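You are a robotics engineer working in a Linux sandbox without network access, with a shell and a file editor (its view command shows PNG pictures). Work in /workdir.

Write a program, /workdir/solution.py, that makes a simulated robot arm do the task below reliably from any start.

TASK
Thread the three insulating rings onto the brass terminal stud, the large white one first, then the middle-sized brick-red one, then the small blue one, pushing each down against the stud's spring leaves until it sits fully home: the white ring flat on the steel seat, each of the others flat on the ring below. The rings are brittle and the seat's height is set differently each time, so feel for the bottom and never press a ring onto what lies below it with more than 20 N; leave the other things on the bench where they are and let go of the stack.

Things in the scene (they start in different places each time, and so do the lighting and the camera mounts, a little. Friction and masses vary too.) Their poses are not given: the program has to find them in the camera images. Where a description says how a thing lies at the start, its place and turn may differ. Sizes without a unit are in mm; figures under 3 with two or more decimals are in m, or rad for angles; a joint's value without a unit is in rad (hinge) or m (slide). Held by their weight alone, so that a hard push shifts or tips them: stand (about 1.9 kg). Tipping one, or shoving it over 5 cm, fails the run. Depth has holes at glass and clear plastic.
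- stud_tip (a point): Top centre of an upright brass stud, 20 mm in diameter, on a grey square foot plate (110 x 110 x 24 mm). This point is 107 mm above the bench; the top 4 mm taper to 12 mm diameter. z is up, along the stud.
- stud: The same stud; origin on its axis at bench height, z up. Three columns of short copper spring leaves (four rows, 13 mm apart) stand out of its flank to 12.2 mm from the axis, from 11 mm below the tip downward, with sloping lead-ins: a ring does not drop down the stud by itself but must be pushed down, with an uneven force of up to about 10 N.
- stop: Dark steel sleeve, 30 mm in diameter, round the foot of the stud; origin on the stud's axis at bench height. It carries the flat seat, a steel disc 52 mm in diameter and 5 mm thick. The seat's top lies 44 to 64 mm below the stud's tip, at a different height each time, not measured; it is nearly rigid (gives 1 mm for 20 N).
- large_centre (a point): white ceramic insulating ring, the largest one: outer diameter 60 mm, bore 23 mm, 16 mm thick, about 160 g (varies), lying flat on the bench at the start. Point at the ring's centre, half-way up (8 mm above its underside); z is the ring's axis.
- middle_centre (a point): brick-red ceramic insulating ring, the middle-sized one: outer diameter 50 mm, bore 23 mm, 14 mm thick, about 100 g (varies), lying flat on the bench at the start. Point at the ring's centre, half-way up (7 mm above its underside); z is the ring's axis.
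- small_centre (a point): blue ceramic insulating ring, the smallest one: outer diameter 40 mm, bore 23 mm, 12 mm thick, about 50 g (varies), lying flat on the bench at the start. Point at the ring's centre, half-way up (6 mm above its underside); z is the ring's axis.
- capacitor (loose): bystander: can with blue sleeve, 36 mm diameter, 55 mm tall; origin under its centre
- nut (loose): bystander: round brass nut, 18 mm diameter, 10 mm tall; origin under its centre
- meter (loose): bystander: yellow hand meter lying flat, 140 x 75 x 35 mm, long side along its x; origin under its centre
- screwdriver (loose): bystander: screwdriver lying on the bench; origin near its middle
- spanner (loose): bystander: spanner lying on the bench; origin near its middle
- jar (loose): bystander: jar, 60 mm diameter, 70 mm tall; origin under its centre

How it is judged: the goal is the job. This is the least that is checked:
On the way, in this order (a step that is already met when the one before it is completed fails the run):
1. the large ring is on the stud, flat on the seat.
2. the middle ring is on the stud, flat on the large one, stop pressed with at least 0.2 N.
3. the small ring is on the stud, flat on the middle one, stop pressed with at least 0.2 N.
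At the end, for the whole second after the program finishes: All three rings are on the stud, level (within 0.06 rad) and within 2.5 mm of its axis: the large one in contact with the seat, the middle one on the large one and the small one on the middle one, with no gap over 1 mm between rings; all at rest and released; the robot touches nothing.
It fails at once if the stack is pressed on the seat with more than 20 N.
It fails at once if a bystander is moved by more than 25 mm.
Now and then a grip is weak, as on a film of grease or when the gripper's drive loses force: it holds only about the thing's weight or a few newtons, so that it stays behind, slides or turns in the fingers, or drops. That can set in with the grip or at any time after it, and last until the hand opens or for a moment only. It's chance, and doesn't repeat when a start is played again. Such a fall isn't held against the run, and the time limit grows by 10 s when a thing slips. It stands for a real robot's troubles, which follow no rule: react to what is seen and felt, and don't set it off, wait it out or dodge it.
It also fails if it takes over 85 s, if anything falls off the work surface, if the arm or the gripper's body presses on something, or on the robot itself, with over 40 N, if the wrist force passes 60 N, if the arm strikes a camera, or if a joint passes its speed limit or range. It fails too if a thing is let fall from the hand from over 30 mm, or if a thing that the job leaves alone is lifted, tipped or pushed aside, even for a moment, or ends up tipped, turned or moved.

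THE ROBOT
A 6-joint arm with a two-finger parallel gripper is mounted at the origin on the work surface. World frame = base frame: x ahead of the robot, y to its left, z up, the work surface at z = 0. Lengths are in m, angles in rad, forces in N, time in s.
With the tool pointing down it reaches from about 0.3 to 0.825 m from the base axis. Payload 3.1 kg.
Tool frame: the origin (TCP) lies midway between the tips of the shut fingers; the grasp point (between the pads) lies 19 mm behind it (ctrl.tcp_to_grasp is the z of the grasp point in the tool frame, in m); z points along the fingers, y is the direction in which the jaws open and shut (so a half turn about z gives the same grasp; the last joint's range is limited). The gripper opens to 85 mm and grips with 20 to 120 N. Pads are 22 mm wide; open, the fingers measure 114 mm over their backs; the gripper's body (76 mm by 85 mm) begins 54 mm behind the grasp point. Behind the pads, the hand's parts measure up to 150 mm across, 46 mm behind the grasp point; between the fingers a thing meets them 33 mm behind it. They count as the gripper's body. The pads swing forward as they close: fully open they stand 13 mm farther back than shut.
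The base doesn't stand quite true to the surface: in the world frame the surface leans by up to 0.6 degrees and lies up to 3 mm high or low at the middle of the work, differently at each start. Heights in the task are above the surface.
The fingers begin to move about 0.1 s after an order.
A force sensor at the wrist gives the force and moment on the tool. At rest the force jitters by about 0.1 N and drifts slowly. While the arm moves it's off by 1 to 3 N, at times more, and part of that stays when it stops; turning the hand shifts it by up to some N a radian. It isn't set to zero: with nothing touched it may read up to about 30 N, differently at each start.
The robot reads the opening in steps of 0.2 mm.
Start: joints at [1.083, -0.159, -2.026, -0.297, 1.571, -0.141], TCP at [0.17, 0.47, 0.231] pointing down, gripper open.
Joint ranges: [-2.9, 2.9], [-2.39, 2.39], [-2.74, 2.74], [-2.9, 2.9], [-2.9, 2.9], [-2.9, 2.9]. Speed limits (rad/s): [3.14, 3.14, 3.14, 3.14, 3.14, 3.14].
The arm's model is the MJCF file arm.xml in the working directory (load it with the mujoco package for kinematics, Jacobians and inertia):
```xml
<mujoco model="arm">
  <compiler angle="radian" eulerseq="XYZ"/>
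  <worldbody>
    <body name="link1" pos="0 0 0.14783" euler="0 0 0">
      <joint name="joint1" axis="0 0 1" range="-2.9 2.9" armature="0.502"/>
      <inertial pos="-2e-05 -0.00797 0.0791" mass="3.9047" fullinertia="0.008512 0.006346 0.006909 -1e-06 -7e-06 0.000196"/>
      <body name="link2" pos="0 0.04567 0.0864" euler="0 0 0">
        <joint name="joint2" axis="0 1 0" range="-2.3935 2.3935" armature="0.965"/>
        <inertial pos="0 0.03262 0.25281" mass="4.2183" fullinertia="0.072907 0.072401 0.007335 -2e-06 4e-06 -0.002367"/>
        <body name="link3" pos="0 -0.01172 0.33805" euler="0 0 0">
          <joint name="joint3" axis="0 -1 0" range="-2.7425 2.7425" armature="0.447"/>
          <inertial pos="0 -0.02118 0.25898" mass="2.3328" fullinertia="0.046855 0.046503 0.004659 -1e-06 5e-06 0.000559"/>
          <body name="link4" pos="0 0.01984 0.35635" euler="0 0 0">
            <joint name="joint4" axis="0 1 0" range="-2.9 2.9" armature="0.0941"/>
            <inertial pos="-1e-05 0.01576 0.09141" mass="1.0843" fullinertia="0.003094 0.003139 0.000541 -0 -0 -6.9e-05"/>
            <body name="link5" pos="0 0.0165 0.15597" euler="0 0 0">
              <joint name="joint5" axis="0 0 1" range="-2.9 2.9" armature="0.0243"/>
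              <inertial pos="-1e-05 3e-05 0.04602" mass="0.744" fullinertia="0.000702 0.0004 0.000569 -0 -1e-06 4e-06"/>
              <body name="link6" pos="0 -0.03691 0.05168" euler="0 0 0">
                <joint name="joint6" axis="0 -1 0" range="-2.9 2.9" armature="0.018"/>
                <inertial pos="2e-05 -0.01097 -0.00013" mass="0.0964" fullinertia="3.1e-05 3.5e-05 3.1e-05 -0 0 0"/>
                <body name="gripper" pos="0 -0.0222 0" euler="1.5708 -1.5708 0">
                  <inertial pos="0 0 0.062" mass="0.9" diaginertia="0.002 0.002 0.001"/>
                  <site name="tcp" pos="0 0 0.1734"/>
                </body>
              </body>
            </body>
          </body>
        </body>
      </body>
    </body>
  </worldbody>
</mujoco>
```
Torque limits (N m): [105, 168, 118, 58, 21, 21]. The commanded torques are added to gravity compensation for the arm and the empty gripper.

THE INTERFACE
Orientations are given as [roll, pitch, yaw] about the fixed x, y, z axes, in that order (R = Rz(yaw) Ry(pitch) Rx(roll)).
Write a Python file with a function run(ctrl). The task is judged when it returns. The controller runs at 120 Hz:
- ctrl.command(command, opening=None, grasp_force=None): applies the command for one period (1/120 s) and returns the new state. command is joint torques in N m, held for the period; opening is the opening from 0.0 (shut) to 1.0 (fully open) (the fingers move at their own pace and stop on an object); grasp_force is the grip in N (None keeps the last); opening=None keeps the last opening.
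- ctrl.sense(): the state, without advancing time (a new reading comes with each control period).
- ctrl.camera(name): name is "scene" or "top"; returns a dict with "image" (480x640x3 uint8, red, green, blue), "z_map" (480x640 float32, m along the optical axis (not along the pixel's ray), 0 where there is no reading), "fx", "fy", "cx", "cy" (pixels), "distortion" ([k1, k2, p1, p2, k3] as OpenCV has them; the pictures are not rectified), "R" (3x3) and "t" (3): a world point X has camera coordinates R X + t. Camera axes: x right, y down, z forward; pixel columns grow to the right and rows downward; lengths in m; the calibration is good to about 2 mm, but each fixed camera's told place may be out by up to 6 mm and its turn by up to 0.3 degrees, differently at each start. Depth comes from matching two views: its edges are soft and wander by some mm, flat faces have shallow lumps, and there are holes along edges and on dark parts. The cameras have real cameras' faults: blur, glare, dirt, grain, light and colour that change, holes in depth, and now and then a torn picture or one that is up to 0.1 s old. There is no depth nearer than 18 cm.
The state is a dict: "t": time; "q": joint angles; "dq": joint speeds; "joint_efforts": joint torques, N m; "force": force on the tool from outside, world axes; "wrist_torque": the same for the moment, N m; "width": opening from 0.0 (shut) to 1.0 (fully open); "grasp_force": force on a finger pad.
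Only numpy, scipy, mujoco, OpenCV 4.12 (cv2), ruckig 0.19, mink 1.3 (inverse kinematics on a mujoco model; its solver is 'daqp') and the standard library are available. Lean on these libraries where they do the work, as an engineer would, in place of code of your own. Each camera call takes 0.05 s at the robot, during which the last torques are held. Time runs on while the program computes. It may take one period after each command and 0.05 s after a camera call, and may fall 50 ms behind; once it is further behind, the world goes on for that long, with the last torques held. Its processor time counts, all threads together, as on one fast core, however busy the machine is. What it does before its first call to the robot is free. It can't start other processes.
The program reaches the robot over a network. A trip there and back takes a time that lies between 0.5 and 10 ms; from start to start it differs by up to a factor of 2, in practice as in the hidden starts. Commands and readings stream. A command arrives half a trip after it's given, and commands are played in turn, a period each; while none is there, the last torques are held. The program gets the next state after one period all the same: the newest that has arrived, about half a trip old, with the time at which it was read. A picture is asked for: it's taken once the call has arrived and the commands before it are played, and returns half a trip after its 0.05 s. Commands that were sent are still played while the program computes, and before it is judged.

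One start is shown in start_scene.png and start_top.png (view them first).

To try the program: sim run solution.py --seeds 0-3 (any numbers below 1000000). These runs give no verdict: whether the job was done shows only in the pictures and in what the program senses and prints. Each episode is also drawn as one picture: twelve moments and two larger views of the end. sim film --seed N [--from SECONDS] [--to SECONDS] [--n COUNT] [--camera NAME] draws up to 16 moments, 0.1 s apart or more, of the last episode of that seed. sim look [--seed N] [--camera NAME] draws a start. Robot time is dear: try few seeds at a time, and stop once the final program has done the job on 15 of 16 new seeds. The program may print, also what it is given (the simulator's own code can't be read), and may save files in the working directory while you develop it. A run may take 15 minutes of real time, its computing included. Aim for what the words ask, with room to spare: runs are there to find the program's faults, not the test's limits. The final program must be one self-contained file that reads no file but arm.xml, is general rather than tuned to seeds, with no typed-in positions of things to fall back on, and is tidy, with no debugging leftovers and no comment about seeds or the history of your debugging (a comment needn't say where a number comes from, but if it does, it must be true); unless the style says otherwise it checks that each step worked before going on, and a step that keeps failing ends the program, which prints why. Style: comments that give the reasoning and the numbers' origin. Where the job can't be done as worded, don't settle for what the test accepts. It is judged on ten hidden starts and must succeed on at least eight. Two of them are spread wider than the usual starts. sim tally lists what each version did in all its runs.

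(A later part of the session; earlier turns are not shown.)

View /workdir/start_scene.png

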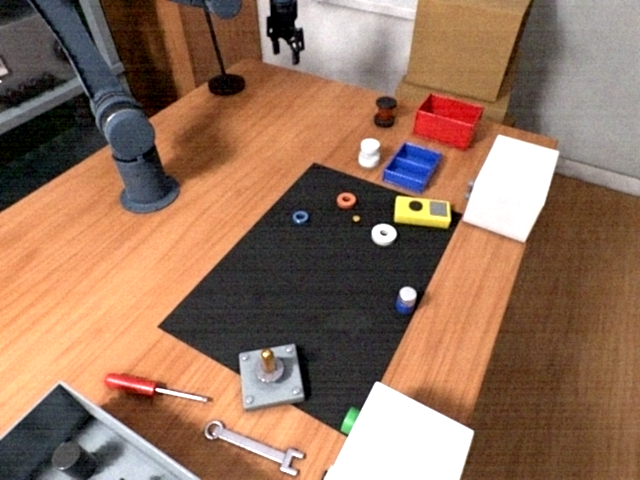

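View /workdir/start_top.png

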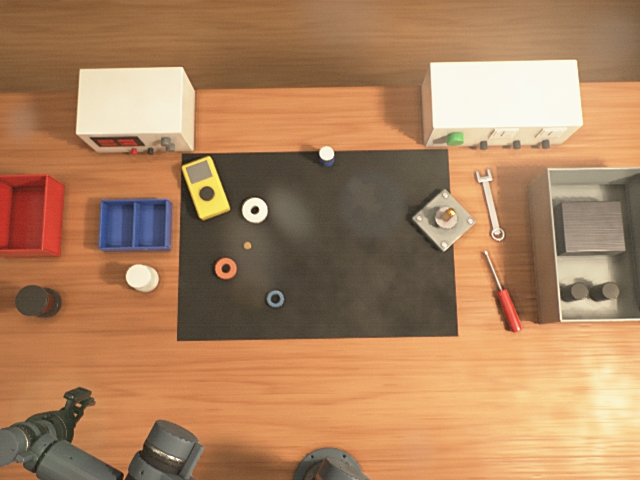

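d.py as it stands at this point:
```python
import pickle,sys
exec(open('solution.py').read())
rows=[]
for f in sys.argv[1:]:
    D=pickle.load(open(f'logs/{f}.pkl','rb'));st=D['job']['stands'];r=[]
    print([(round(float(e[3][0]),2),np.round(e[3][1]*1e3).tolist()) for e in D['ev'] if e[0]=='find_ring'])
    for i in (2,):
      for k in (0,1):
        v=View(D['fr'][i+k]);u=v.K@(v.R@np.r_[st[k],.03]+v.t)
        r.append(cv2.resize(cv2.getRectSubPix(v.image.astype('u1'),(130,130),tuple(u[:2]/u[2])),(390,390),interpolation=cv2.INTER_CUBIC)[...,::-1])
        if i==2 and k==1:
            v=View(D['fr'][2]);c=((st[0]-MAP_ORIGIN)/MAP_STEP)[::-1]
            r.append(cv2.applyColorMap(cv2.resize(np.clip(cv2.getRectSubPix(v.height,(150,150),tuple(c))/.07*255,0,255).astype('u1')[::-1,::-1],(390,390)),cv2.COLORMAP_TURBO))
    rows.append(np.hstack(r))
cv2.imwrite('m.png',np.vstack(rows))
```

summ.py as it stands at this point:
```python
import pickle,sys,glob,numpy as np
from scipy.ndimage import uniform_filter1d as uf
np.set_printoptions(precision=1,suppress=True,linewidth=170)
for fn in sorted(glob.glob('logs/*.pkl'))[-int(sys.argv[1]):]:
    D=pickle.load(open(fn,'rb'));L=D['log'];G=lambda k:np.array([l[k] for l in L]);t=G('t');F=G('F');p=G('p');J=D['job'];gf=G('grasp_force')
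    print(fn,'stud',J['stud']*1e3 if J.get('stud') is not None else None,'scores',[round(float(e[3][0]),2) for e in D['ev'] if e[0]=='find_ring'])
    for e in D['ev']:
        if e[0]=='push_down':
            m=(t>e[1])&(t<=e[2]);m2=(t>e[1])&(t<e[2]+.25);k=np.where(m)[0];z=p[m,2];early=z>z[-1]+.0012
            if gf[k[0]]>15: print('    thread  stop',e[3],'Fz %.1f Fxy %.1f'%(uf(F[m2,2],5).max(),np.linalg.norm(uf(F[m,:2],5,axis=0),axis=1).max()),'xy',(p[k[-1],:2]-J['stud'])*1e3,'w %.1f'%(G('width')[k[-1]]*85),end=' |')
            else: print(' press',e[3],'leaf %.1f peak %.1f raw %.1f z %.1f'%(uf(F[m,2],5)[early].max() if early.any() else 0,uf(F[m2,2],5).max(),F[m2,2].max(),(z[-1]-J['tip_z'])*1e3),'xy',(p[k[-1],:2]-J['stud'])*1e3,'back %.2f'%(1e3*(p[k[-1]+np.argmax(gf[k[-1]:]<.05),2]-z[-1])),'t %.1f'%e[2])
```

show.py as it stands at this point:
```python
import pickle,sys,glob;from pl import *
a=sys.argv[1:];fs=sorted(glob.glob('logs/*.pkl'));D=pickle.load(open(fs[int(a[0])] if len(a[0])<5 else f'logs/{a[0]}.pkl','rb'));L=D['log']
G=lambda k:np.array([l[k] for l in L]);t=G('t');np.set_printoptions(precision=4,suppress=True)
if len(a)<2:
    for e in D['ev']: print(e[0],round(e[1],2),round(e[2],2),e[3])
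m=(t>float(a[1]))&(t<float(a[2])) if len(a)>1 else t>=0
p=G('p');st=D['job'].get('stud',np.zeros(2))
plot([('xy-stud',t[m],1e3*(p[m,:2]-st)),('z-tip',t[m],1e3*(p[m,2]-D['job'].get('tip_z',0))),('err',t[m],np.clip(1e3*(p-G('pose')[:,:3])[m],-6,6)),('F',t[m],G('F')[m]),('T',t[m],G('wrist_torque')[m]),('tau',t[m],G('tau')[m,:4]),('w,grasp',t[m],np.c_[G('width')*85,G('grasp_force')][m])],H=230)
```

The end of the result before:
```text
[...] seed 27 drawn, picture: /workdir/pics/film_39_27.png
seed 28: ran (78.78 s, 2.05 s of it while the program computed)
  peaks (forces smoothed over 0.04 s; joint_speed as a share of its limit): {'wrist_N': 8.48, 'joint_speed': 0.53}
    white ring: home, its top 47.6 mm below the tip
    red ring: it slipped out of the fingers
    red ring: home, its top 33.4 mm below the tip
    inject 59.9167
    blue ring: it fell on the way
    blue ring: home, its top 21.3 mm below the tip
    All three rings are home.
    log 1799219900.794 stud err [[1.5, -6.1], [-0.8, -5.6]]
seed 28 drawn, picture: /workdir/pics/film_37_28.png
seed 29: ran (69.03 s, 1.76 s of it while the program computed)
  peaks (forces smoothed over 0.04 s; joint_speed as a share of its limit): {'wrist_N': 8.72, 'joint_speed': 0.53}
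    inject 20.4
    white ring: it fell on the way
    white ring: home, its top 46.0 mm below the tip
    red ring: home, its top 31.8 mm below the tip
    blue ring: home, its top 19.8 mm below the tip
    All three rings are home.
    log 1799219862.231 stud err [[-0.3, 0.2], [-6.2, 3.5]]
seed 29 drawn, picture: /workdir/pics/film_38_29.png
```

```bash
cd /workdir; python d.py 1799219931.986 1799219900.794 1799219862.231; python summ.py 4; python show.py 1799219931.986 | grep -v find_ring | tail -30
```

View /workdir/pics/film_37_28.png

```bash
cd /workdir; sed -n '/^# Motion/,$p' solution.py
```

```text
[(0.98, [99.0, 101.0]), (0.91, [230.0, 129.0]), (0.88, [13.0, 429.0]), (0.89, [230.0, 129.0]), (0.59, [64.0, 76.0]), (0.9, [229.0, 129.0])]
[(0.98, [127.0, 167.0]), (0.95, [9.0, 356.0]), (0.92, [-182.0, 594.0]), (0.98, [126.0, 167.0]), (0.95, [9.0, 356.0]), (0.97, [92.0, 127.0])]
[(0.99, [-38.0, 444.0]), (0.98, [-111.0, 304.0]), (0.97, [145.0, 333.0]), (0.99, [40.0, 200.0]), (0.98, [-111.0, 304.0]), (0.97, [145.0, 333.0])]
logs/1799219857.594.pkl stud [ 552.6 -183.1] scores [0.98, 0.98, 0.96, 0.98, 0.96, 0.48, 0.43, 0.51, 0.41]
 press True leaf 3.5 peak 12.6 raw 13.2 z -36.1 xy [-0.2  0.7] back 0.60 t 31.5
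    thread  stop False Fz 3.3 Fxy 2.5 xy [-0.5  0.5] w 48.2 | press True leaf 5.1 peak 9.5 raw 9.7 z -21.8 xy [-0.4  0.5] back 0.35 t 45.3
    thread  stop False Fz 2.3 Fxy 3.4 xy [-0.7 -1.6] w 37.3 | press True leaf 1.9 peak 9.8 raw 10.1 z -9.8 xy [-0.3 -0.3] back 0.48 t 57.6
logs/1799219862.231.pkl stud [ 566.6 -234.9] scores [0.99, 0.98, 0.97, 0.99, 0.98, 0.97]
    thread  stop False Fz 2.2 Fxy 2.3 xy [-0.2  1.5] w 58.5 | press True leaf 3.9 peak 12.6 raw 12.8 z -46.6 xy [-0.3 -0. ] back 0.80 t 39.5
    thread  stop False Fz 3.6 Fxy 2.7 xy [-0.4  0.2] w 47.6 | press True leaf 5.2 peak 10.1 raw 10.5 z -32.4 xy [-0.2  0.1] back 0.26 t 53.4
    thread  stop False Fz 2.4 Fxy 1.6 xy [0.3 0.5] w 37.7 | press True leaf 3.9 peak 9.8 raw 10.0 z -20.4 xy [0.3 0.4] back 0.33 t 66.6
logs/1799219900.794.pkl stud [ 535.5 -187.2] scores [0.98, 0.95, 0.92, 0.98, 0.95, 0.97]
    thread  stop False Fz 2.3 Fxy 2.3 xy [-0.9  0.7] w 58.5 | press True leaf 2.8 peak 12.3 raw 12.8 z -48.2 xy [0.4 0.2] back 0.79 t 30.0
    thread  stop False Fz 2.4 Fxy 1.6 xy [0.  0.3] w 47.3 | press True leaf 4.2 peak 10.2 raw 10.4 z -34.0 xy [0.1 0.2] back 0.26 t 53.4
    thread  stop False Fz 2.0 Fxy 2.1 xy [-0.4 -0.1] w 37.3 | press True leaf 4.1 peak 10.7 raw 11.1 z -22.0 xy [-0.5 -0. ] back 0.36 t 76.2
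logs/1799219931.986.pkl stud [ 456.3 -148.1] scores [0.98, 0.91, 0.88, 0.89, 0.59, 0.9]
    thread  stop False Fz 2.5 Fxy 2.1 xy [-0.3  0.4] w 57.8 | press True leaf 4.0 peak 13.0 raw 13.4 z -30.6 xy [0.5 0.8] back 0.80 t 27.0
    thread  stop False Fz 4.5 Fxy 4.4 xy [2.2 1.3] w 48.1 | press True leaf 7.5 peak 9.9 raw 10.2 z -16.3 xy [-5.5 -0.4] back 0.57 t 49.2
 press False leaf 0.7 peak 1.0 raw 2.2 z -16.8 xy [0.3 0.4] back -0.10 t 68.0
 press True leaf 2.5 peak 9.7 raw 9.9 z -4.3 xy [0.1 1. ] back 0.34 t 70.2
touch 5.98 7.42 [ 0.4634 -0.1355  0.0971]
touch 7.94 8.74 [ 0.4548 -0.1625  0.0971]
touch 10.14 11.28 [ 0.4697 -0.153   0.097 ]
touch 11.78 12.34 [ 0.4428 -0.1434  0.0966]
feel_for_stud 1.17 13.42 None
touch 16.38 16.92 [ 0.4696  0.2809 -0.0059]
pick 13.42 18.5 -0.0017186188666126236
push_down 20.75 23.23 False
thread 18.5 23.43 True
push_down 24.49 26.98 True
press 23.43 27.71 None
touch 30.0 30.61 [ 0.5551 -0.046  -0.0045]
pick 27.71 32.17 4.4299918087152557e-08
thread 32.17 32.85 EXC
look 34.95 35.83 None
touch 39.3 39.95 [ 0.5199 -0.0719 -0.005 ]
pick 35.83 41.52 -0.00015005181558353734
push_down 43.0 45.56 False
thread 41.52 45.76 True
push_down 46.74 49.25 True
press 45.76 49.92 None
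touch 52.52 53.12 [ 0.6864 -0.0178 -0.0008]
pick 49.92 54.23 EXC
look 57.36 57.97 None
touch 61.7 62.28 [ 0.6858 -0.0185 -0.0008]
pick 57.97 63.83 0.0013090583950910789
push_down 65.72 68.04 False
thread 63.83 68.23 True
push_down 69.13 70.25 True
press 68.23 70.88 None
```

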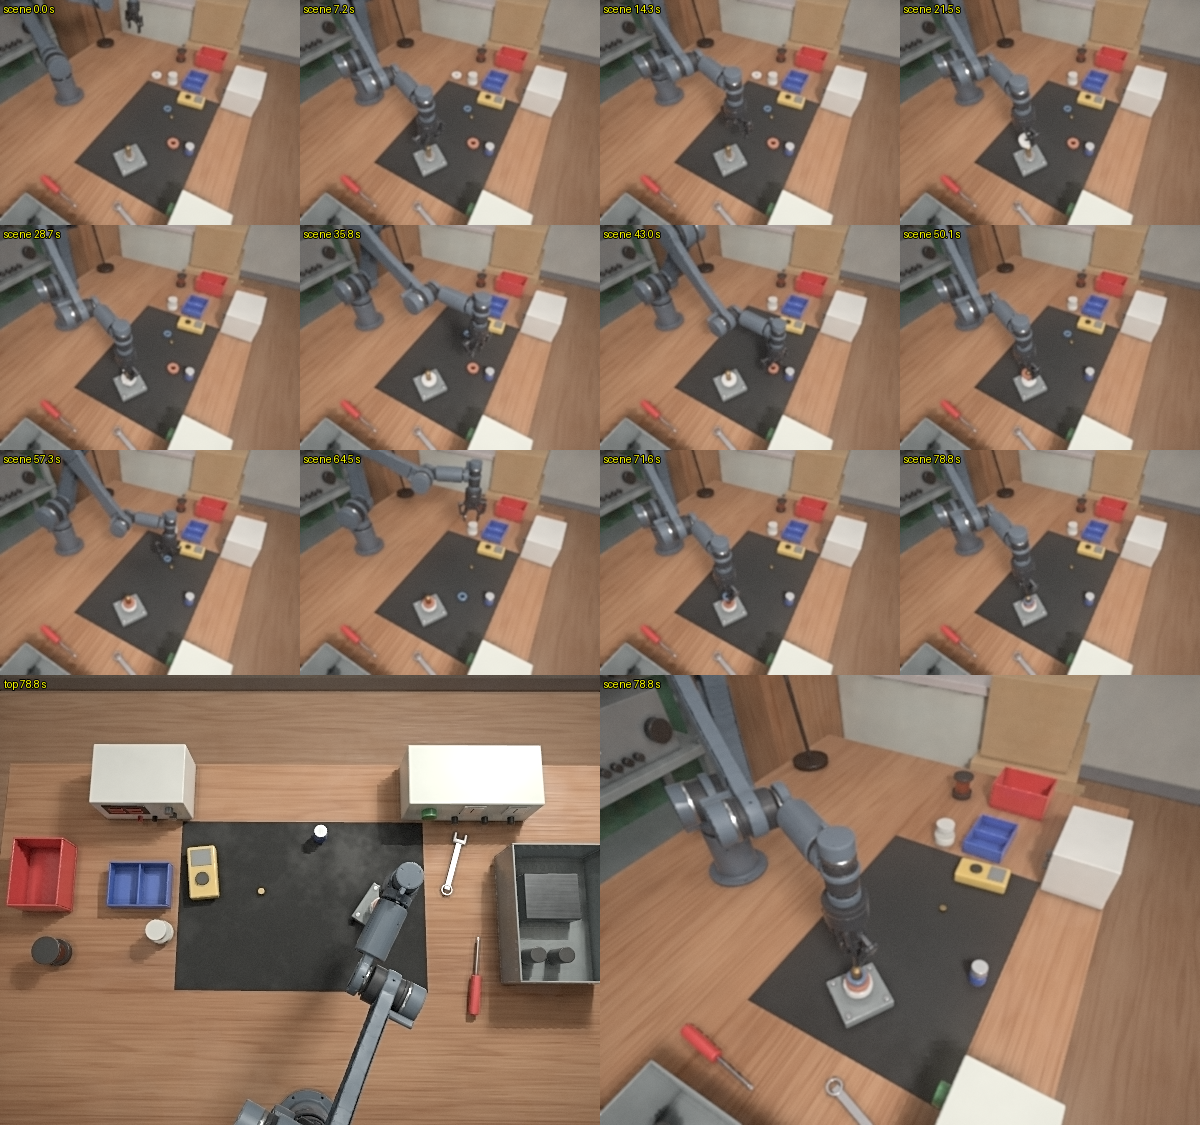

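```text
# Motion
# ---------------------------------------------------------------------------------------------

# Sliding friction of the joints (N m), and its rise per N m of load and per rad/s. Fitted to
# logged moves of this arm, but for joint 5, which hardly moves and is taken to be like joint 6.
FRICTION = np.array([4.05, 5.17, 5.84, 2.8, 0.9, 0.9])
FRICTION_PER_LOAD = np.array([0.0, 0.20, 0.12, 0.0, 0.0, 0.0])
VISCOSITY = np.array([2.1, 2.2, 1.5, 0.8, 0.35, 0.35])
GRIP_FORCE = 40.0
DOWN = np.array([0.0, 0.0, -1.0])


def finger_setback(opening):
    """How far the fingertips stand behind the TCP: an arc, 0 when shut and 13 mm when open."""
    def reach(width):
        return np.sqrt(0.057 ** 2 - (width / 2 - 0.005) ** 2)
    return 0.013 * (reach(0) - reach(opening)) / (reach(0) - reach(MAX_OPENING))


class Arm:
    """Torque control of the TCP's pose, and the moves built on it.

    The joints have much friction, a few mrad of play, and springs that ring at about 8 Hz.
    q is read at the link and dq at the motor, with the play and the spring between them.
    """

    def __init__(self, ctrl):
        self.ctrl = ctrl
        self.model = mujoco.MjModel.from_xml_path("arm.xml")
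        self.data = mujoco.MjData(self.model)
        self.rotor = self.model.dof_armature.copy()
        self.state = ctrl.sense()
        self.position, axes, _ = self._kinematics(self.state["q"])
        self.pose = np.r_[self.position, np.arctan2(axes[1, 0], axes[0, 0])]
        self.q_ref = self._solve(self._solve(self.state["q"]))
        self.dq_ref = np.zeros(6)
        self.q_motor = np.array(self.state["q"])
        self.dq_link = np.zeros(6)
        self.stuck = np.zeros(6, int)
        self.opening = MAX_OPENING
        self.readings = deque([np.array(self.state["force"])], maxlen=18)
        self.zero = self.readings[0]
        self.slid = 0.0

    @property
    def width(self):
        return self.state["width"] * MAX_OPENING

    @property
    def fingertip_z(self):
        return self.position[2] + finger_setback(self.width)

    def force(self, samples):
        """Force since the last tare. The median drops the spikes caused by the joints' play."""
        return np.median(list(self.readings)[-samples:], axis=0) - self.zero

    def tare(self):
        """The sensor's zero shifts with every move, so it is taken anew before each contact."""
        self.zero = np.median(self.readings, axis=0)

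    def _kinematics(self, q):
        self.data.qpos[:] = q
        mujoco.mj_kinematics(self.model, self.data)
        mujoco.mj_comPos(self.model, self.data)
        jacobian = np.zeros((6, 6))
        mujoco.mj_jacSite(self.model, self.data, jacobian[:3], jacobian[3:], 0)
        return self.data.site_xpos[0].copy(), self.data.site_xmat[0].reshape(3, 3).copy(), jacobian

    def _solve(self, q):
        """Joint angles for self.pose: two Newton steps from the nearby solution q."""
        c, s = unit(self.pose[3])
        wanted = np.array([[c, s, 0], [s, -c, 0], [0, 0, -1]])
        for _ in range(2):
            position, axes, jacobian = self._kinematics(q)
            turn = cv2.Rodrigues(wanted @ axes.T)[0].ravel()
            q = q + np.linalg.solve(jacobian, np.r_[self.pose[:3] - position, turn])
        return q

    def _bias_torque(self, dq):
        self.data.qvel[:] = dq
        mujoco.mj_forward(self.model, self.data)
        return self.data.qfrc_bias.copy()

    def step(self, in_contact=False):
        """Follow self.pose for one period. The gains were tuned on a model fitted to the arm."""
        q_ref = self._solve(self.q_ref)
        dq_ref = (q_ref - self.q_ref) / DT
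        ddq_ref = np.clip((dq_ref - self.dq_ref) / DT, -20, 20)
        self.q_ref, self.dq_ref = q_ref, dq_ref

        jacobian = self._kinematics(self.state["q"])[2]
        gravity = self._bias_torque(0)
        coriolis = self._bias_torque(dq_ref) - gravity
        inertia = np.zeros((6, 6))
        mujoco.mj_fullM(self.model, self.data, inertia)

        # The state is about two periods behind the command. Damping acts on the momentum of
        # motor plus link, which the spring between them cannot change, so it does not ring.
        error = q_ref - 2.2 * DT * dq_ref - self.q_motor
        momentum = self.rotor * self.state["dq"] + (inertia - np.diag(self.rotor)) @ self.dq_link
        torque = (inertia @ (ddq_ref + 160 * error) + 480 * self.rotor * error + coriolis
                  + 27 * (inertia @ (dq_ref - 2.2 * DT * ddq_ref) - momentum) + VISCOSITY * dq_ref)

        # Carrying the contact force keeps the arm from winding up against a spring leaf and
        # then leaping when it gives way.
        contact = jacobian[:3].T @ np.clip(self.force(1), -15, 15) if in_contact else 0.0
        torque -= 0.85 * contact

        # Cancel friction in the direction each joint should go; short knocks free a stuck one.
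        friction = FRICTION + FRICTION_PER_LOAD * np.abs(gravity - contact)
        wish = dq_ref + 4.5 * (error - np.clip(error, -0.0003, 0.0003))
        direction = np.clip(wish / 0.007, -1, 1)
        held = (np.abs(self.state["dq"]) < 0.003) & (np.abs(direction) == 1)
        self.stuck = (self.stuck + 1) * held
        self._send(torque + friction * direction * (0.96 + 0.15 * (self.stuck % 3 == 1)))

    def _send(self, torque):
        old, new = self.state, self.ctrl.command(torque, self.opening / MAX_OPENING, GRIP_FORCE)
        elapsed = new["t"] - old["t"]
        if elapsed > 0:
            # The motor's angle: its speed integrated, and drawn to the link's angle in 0.09 s.
            self.dq_link = (new["q"] - old["q"]) / elapsed
            self.q_motor += (new["dq"] + old["dq"]) / 2 * min(elapsed, 3 * DT)
            self.q_motor += (new["q"] - self.q_motor) * min(elapsed / 0.09, 1)
        self.state = new
        self.position = self._kinematics(new["q"])[0]
        self.readings.append(np.array(new["force"]))

    def wait(self, seconds):
        for _ in range(round(seconds / DT)):
            self.step()

    def rest(self):
        """Leave the arm to its friction, as the last torque is held while the program looks."""
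        self._send(np.zeros(6))

    def set_opening(self, opening):
        """Move the fingers and wait until they stop."""
        self.opening = opening
        widths = deque(maxlen=8)
        for k in range(150):
            self.step()
            widths.append(self.width)
            # They start 0.1 s after the order, so standing still before then means nothing.
            if abs(self.width - opening) < 0.001 or (k > 26 and np.ptp(widths) < 0.0003):
                break

    def move(self, xy=None, z=None, yaw=None, speed=0.5, limit=25.0, abort=None):
        """Go to a pose. Brake and return False on a force over `limit` or on abort().

        The path is straight in range and bearing from the base. A straight line on the bench
        could pass so near the base that the elbow would reach its limit.
        """
        goal = self.pose.copy()
        for part, value in ((slice(0, 2), xy), (2, z), (3, yaw)):
            if value is not None:
                goal[part] = value
        ends = [[np.hypot(x, y), np.arctan2(y, x), *rest] for x, y, *rest in (self.pose, goal)]
        scale = np.array([1, 1 / max(ends[0][0], ends[1][0]), 1])
        planner = ruckig.Ruckig(4, DT)
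        plan, now = ruckig.InputParameter(4), ruckig.OutputParameter(4)
        plan.current_position, plan.target_position = ends
        plan.max_velocity = [*speed * scale, 1.6]
        plan.max_acceleration = [*1.2 * scale, 6.0]
        plan.max_jerk = [*6.0 * scale, 40.0]
        plan.synchronization = ruckig.Synchronization.Phase
        start, clear = self.force(7), True
        while True:
            result = planner.update(plan, now)
            now.pass_to_input(plan)
            distance, bearing, *rest = now.new_position
            self.pose = np.r_[distance * unit(bearing), rest]
            self.step()
            if result != ruckig.Result.Working:
                return clear
            pushed = np.linalg.norm(self.force(7) - start) > limit
            if clear and (pushed or (abort and abort())):
                clear = False
                plan.control_interface = ruckig.ControlInterface.Velocity
                plan.max_acceleration, plan.max_jerk = [*2.5 * scale, 8.0], [60.0] * 4

    def touch(self, direction, distance, speed=0.012):
        """Creep on until something is felt; return the TCP's position there, or None."""
        self.wait(0.15)
        self.tare()
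        travelled, now = 0.0, 0.0
        while travelled < distance:
            now = min(now + 0.15 * DT, speed)
            travelled += now * DT
            self.pose[:3] += direction * now * DT
            self.step()
            # At this speed the reading wanders by about 1 N.
            if self.force(5) @ direction < -2.5:
                return self.position.copy()
        return None

    def push_down(self, lowest, force, slow_from=np.inf, abort=None):
        """Push down, yielding sideways; return True if `force` stops the tool above `lowest`.

        From the height `slow_from` on, the speed is 11 mm/s at most, and it falls as the force
        rises. So even the stiff seat (20 N/mm) takes some 0.15 s to build up the force.
        """
        velocity = np.zeros(3)
        heights = deque(maxlen=10)
        self.slid = 0.0                   # how far something was pushed along
        for _ in range(round(12 / DT)):
            felt, side = self.force(3)[2], self.force(7)[:2]
            speed = np.clip(5 * (self.position[2] - slow_from), 0.011, 0.028)
            wanted = np.r_[np.clip(0.002 * (side - np.clip(side, -1.2, 1.2)), -0.008, 0.008),
                           np.clip(0.0013 * (felt - force - 1) * speed / 0.011, -speed, 0.01)]
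            velocity += np.clip(wanted - velocity, -0.001, [0.001, 0.001, 0.003])
            self.pose[:3] += velocity * DT
            self.step(in_contact=True)
            self.slid -= velocity[2] * DT * (felt > 1.5)
            heights.append(self.position[2])
            if self.position[2] <= lowest or (abort and abort()):
                return False
            if self.force(5)[2] > force and heights[0] - heights[-1] < 0.0004:
                return True
        raise Retry("the push did not come to an end")


# ---------------------------------------------------------------------------------------------
# The job
# ---------------------------------------------------------------------------------------------

GRIP_LIFT = 0.0025       # fingertips above the ring's underside, to clear the ring below
THREAD_DEPTH = 0.018     # underside below the tip at release: well onto the leaves (from 11 mm)
THREAD_FORCE = 8.0
PRESS_FORCE = 12.0       # above the leaves' 10 N; with the rings' 3 N, well below the 20 N limit
LIGHT_PRESS_FORCE = 9.5  # enough where the height alone shows that the ring is home
PRESS_OPENING = 0.030    # clears the leaves (24.4 mm) and still lands on the blue ring (40 mm)
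ATTEMPTS = 4

# What a ring may lie on: the bench or, after a fall, the plate, another ring or the meter. Each
# has its height, its greatest distance from the stud, and the least score that counts as a ring.
# Rings score about 0.9; clutter scores under 0.4 on the bench, but the meter's dial up to 0.7.
SURFACES = ((0.0, np.inf, 0.5), (PLATE_HEIGHT, 0.08, 0.55), (0.014, np.inf, 0.75),
            (0.035, np.inf, 0.75))


class Job:
    def __init__(self, ctrl):
        self.ctrl = ctrl
        self.arm = Arm(ctrl)
        self.lookout = self.arm.pose[:3].copy()  # the start pose hides nothing from the cameras
        self.travel_z = STUD_HEIGHT + 0.040      # a carried ring clears the stud, the tallest thing
        self.stands = self.scene = None
        self.places = {}                         # ring: (xy from the stud, height it lies at)
        self.stud = self.stud_yaw = self.tip_z = None
        self.stack_top = None                    # z of the top of the last ring that is home

    def run(self):
        self.look(RINGS)
        for ring in RINGS:
            if ring not in self.places:
                raise Failure(f"the {ring.name} ring is not to be seen")
        self.free_spots = dict(self.places)
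        self.feel_for_stud()
        for k, ring in enumerate(RINGS):
            for attempt in range(ATTEMPTS):
                try:
                    if attempt or ring not in self.places:
                        self.look_again(RINGS[k:])
                    # A ring that is nowhere on the bench may be on the stud already.
                    threaded = ring in self.places and self.thread(ring, self.pick(ring))
                    self.press(ring, threaded)
                    break
                except Retry as why:
                    print(f"{ring.name} ring: {why}")
            else:
                raise Failure(f"the {ring.name} ring failed {ATTEMPTS} times")
        self.arm.wait(0.2)
        print("All three rings are home.")

    def look(self, rings):
        self.arm.rest()
        views = [View([self.ctrl.camera(name) for _ in range(3)]) for name in ("top", "scene")]
        if self.stands is None:
            self.stands = locate_stand(views)
        self.scene = Scene(views, self.stands)
        self.places = {}
        # The clearest first, so that a missing ring cannot claim the place of another.
        for ring in sorted(rings, key=self.scene.best_score, reverse=True):
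            taken = [np.zeros(2)] + [xy for xy, _ in self.places.values()]
            for base, within, least in SURFACES:
                score, xy = self.scene.find_ring(ring, base, taken)
                if score > least and np.linalg.norm(xy) < within:
                    self.places[ring] = xy, base
                    break
        self.arm.rest()

    def look_again(self, rings):
        self.arm.move(z=self.travel_z)
        x, y, z = self.lookout
        self.travel((x, y), np.arctan2(y, x) - np.pi / 3, z)
        self.look(rings)

    def travel(self, xy, yaw, z=None, abort=None):
        if not self.arm.move(xy, self.travel_z if z is None else z, yaw, abort=abort):
            if abort and abort():
                raise Retry("it fell on the way")
            raise Failure("the hand ran into something")

    def feel_for_stud(self):
        """Measure the stud's tip with the fingers: its height, then its place along two axes."""
        arm = self.arm
        centre = np.mean(self.stands, axis=0)
        bearing = np.arctan2(centre[1], centre[0])
        arm.opening = 0.0
        self.travel(centre, bearing)
        # The bench may be 3 mm high or low, and its lean of 0.6 degrees adds up to 4 mm.
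        arm.move(z=STUD_HEIGHT + 0.009, limit=8)
        tip = arm.touch(DOWN, 0.020)
        if tip is None:
            raise Failure("the stud's tip is not where the cameras show it")
        self.tip_z = tip[2]

        # Straddle the plain part of the stud, between the taper (4 mm) and the leaves (11 mm).
        opening = 0.048
        arm.move(z=self.tip_z + 0.003)
        arm.set_opening(opening)
        if not arm.move(z=self.tip_z - 0.008 - finger_setback(opening), speed=0.04, limit=6):
            raise Failure("the fingers do not fit round the stud")

        # Midway between a touch with each pad lies the axis, whatever the pads' give. A touch
        # with a pad's corner shows as too much play; it is repeated once the other axis is known.
        self.stud_yaw = bearing - np.pi / 2
        play = arm.width - 2 * STUD_RADIUS
        sound = []
        for yaw in (bearing, self.stud_yaw) * 2:
            arm.move(centre, yaw=yaw)
            axis = np.r_[unit(yaw + np.pi / 2), 0]
            first, second = arm.touch(axis, play), None
            if first is not None:
                arm.move(first[:2] - axis[:2] * (play - 0.004), speed=0.1)
                second = arm.touch(-axis, 0.012)
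            sound.append(second is not None and abs((first - second) @ axis - play) < 0.003)
            if second is not None:
                centre = centre + axis[:2] * (((first + second)[:2] / 2 - centre) @ axis[:2])
            if sound[-2:] == [True, True]:
                break
        else:
            raise Failure("what stands between the fingers does not feel like the stud")
        self.stud = centre
        arm.move(centre, speed=0.1)
        arm.move(z=self.travel_z)

    def go_above(self, ring, place, abort=None):
        """Travel to a place, turned so that the open hand is clear of its neighbours.

        Returns the opening to use there, and the expected height of the surface.
        """
        offset, base = place
        xy = self.stud + offset
        opening = 2 * ring.radius + 0.016
        # Half a turn of the last joint covers every grasp; of the free ones take the nearest.
        yaws = np.arctan2(xy[1], xy[0]) + np.radians(np.arange(-145, 35, 5))
        cost = self.scene.crowding(ring, offset, base, opening, yaws)
        self.travel(xy, yaws[np.argmin(cost + 0.3 * np.abs(yaws - self.stud_yaw))], abort=abort)
        return opening, self.tip_z - STUD_HEIGHT + self.scene.slope @ offset + base

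    def lost(self, ring):
        """Pinched at their tips the fingers flex, and read about 2 mm less than the diameter."""
        return abs(self.arm.width + 0.002 - 2 * ring.radius) > 0.005

    def pick(self, ring):
        """Grip and lift the ring; return the height of the TCP above the ring's underside."""
        arm = self.arm
        arm.opening = 2 * ring.radius + 0.016
        opening, surface = self.go_above(ring, self.places[ring])
        setback = finger_setback(opening)
        if not (arm.move(z=surface + 0.024 - setback, limit=10)
                and arm.move(z=surface + 0.005 - setback, speed=0.06, limit=6)):
            raise Retry("the fingers met something on the way down")

        # The bench is felt for, since the pads get only some 10 mm of the ring's side. A perch
        # may be too narrow for that.
        if self.places[ring][1] == 0:
            if arm.touch(DOWN, 0.012) is None:
                raise Retry("there is no bench beside it")
            surface = arm.fingertip_z
        arm.move(z=surface + GRIP_LIFT - finger_setback(2 * ring.radius))
        # Not quite shut: should the ring slip out, the fingers will not snap onto the stud.
        arm.set_opening(2 * ring.radius - 0.012)
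        overhang = arm.position[2] - surface
        if self.lost(ring):
            arm.set_opening(opening)
            raise Retry("the fingers did not close on it")
        if not arm.move(z=self.travel_z, abort=lambda: self.lost(ring)):
            raise Retry("it slipped out of the fingers")
        return overhang

    def thread(self, ring, overhang):
        """Put the ring over the tip and onto the leaves, and let go of it there.

        Returns False if it slipped out right above the stud, where it most likely falls on.
        """
        arm = self.arm

        def lost():
            return self.lost(ring)

        self.travel(self.stud, self.stud_yaw, abort=lost)
        level = self.tip_z + overhang             # TCP height with the underside at the tip
        # The pads centre the ring between them, so it can be off only along the hand's x.
        for shift in (0.0, 0.005, -0.005):
            aim = self.stud + shift * unit(self.stud_yaw)
            if not arm.move(aim, level + 0.010, speed=0.12, limit=6, abort=lost):
                break
            arm.wait(0.15)
            arm.tare()
            arm.push_down(level - THREAD_DEPTH, THREAD_FORCE, slow_from=level, abort=lost)
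            depth = level - arm.position[2]
            if lost():
                break
            if depth > 0.009:                     # well past the taper
                arm.set_opening(2 * ring.radius + 0.010)
                return True
            arm.move(z=arm.pose[2] + 0.008)
            if depth < -0.003:                    # stopped above the tip: it hangs askew
                break
        if lost():
            arm.set_opening(2 * ring.radius + 0.010)
            print(f"{ring.name} ring: it slipped out above the stud")
            return False
        self.put_back(ring, overhang)
        raise Retry("it would not go over the tip")

    def put_back(self, ring, overhang):
        """Lay the ring where it first lay, to grip it afresh."""
        arm = self.arm
        arm.move(z=self.travel_z)
        opening, surface = self.go_above(ring, self.free_spots[ring], lambda: self.lost(ring))
        # A ring that has turned in the fingers hangs down by up to its radius.
        arm.move(z=surface + overhang + ring.radius + 0.005, limit=10)
        arm.wait(0.15)
        arm.tare()
        arm.push_down(surface + overhang - 0.002, PRESS_FORCE, slow_from=surface + overhang)
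        arm.set_opening(opening)

    def press(self, ring, threaded):
        """Press the ring home with the fingertips, and check the height at which it stops."""
        arm = self.arm
        setback = finger_setback(PRESS_OPENING)
        # The fingers close above the ring: one that slid up in a weak grip may still be at the
        # tip, and one that fell may sit askew on it.
        arm.move(z=self.tip_z + ring.thickness if threaded else self.travel_z)
        arm.opening = PRESS_OPENING
        self.travel(self.stud, self.stud_yaw, arm.pose[2])
        arm.set_opening(PRESS_OPENING)
        arm.wait(0.1)
        arm.tare()

        # The range in which the ring's top must end up.
        if self.stack_top is None:
            high, low = self.tip_z + ring.thickness - np.array(SEAT_DEPTHS) + [0.002, -0.0025]
            force = PRESS_FORCE
        else:
            high, low = self.stack_top + ring.thickness + np.array([0.0007, -0.002])
            force = LIGHT_PRESS_FORCE
        stopped = arm.push_down(low - setback, force, slow_from=high - setback)
        if stopped and arm.fingertip_z > high:
            stopped = arm.push_down(low - setback, PRESS_FORCE + 1)
        top, slid = arm.fingertip_z, arm.slid
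        arm.move(z=self.travel_z)

        if not stopped:
            raise Retry("it is not on the stud")
        if top > high:
            raise Retry(f"it is stuck {1000 * (top - high):.1f} mm or more above its place")
        # A high seat with no ring on it stops the fingers where a ring on a low seat would.
        if not threaded and top < self.tip_z - SEAT_DEPTHS[0] + 0.002 and slid < 0.005:
            raise Retry("it is not on the stud")
        self.stack_top = top
        print(f"{ring.name} ring: home, its top {1000 * (self.tip_z - top):.1f} mm below the tip")


def run(ctrl):
    cv2.setNumThreads(1)
    try:
        Job(ctrl).run()
    except Failure as why:
        print(f"Stopped: {why}")
```

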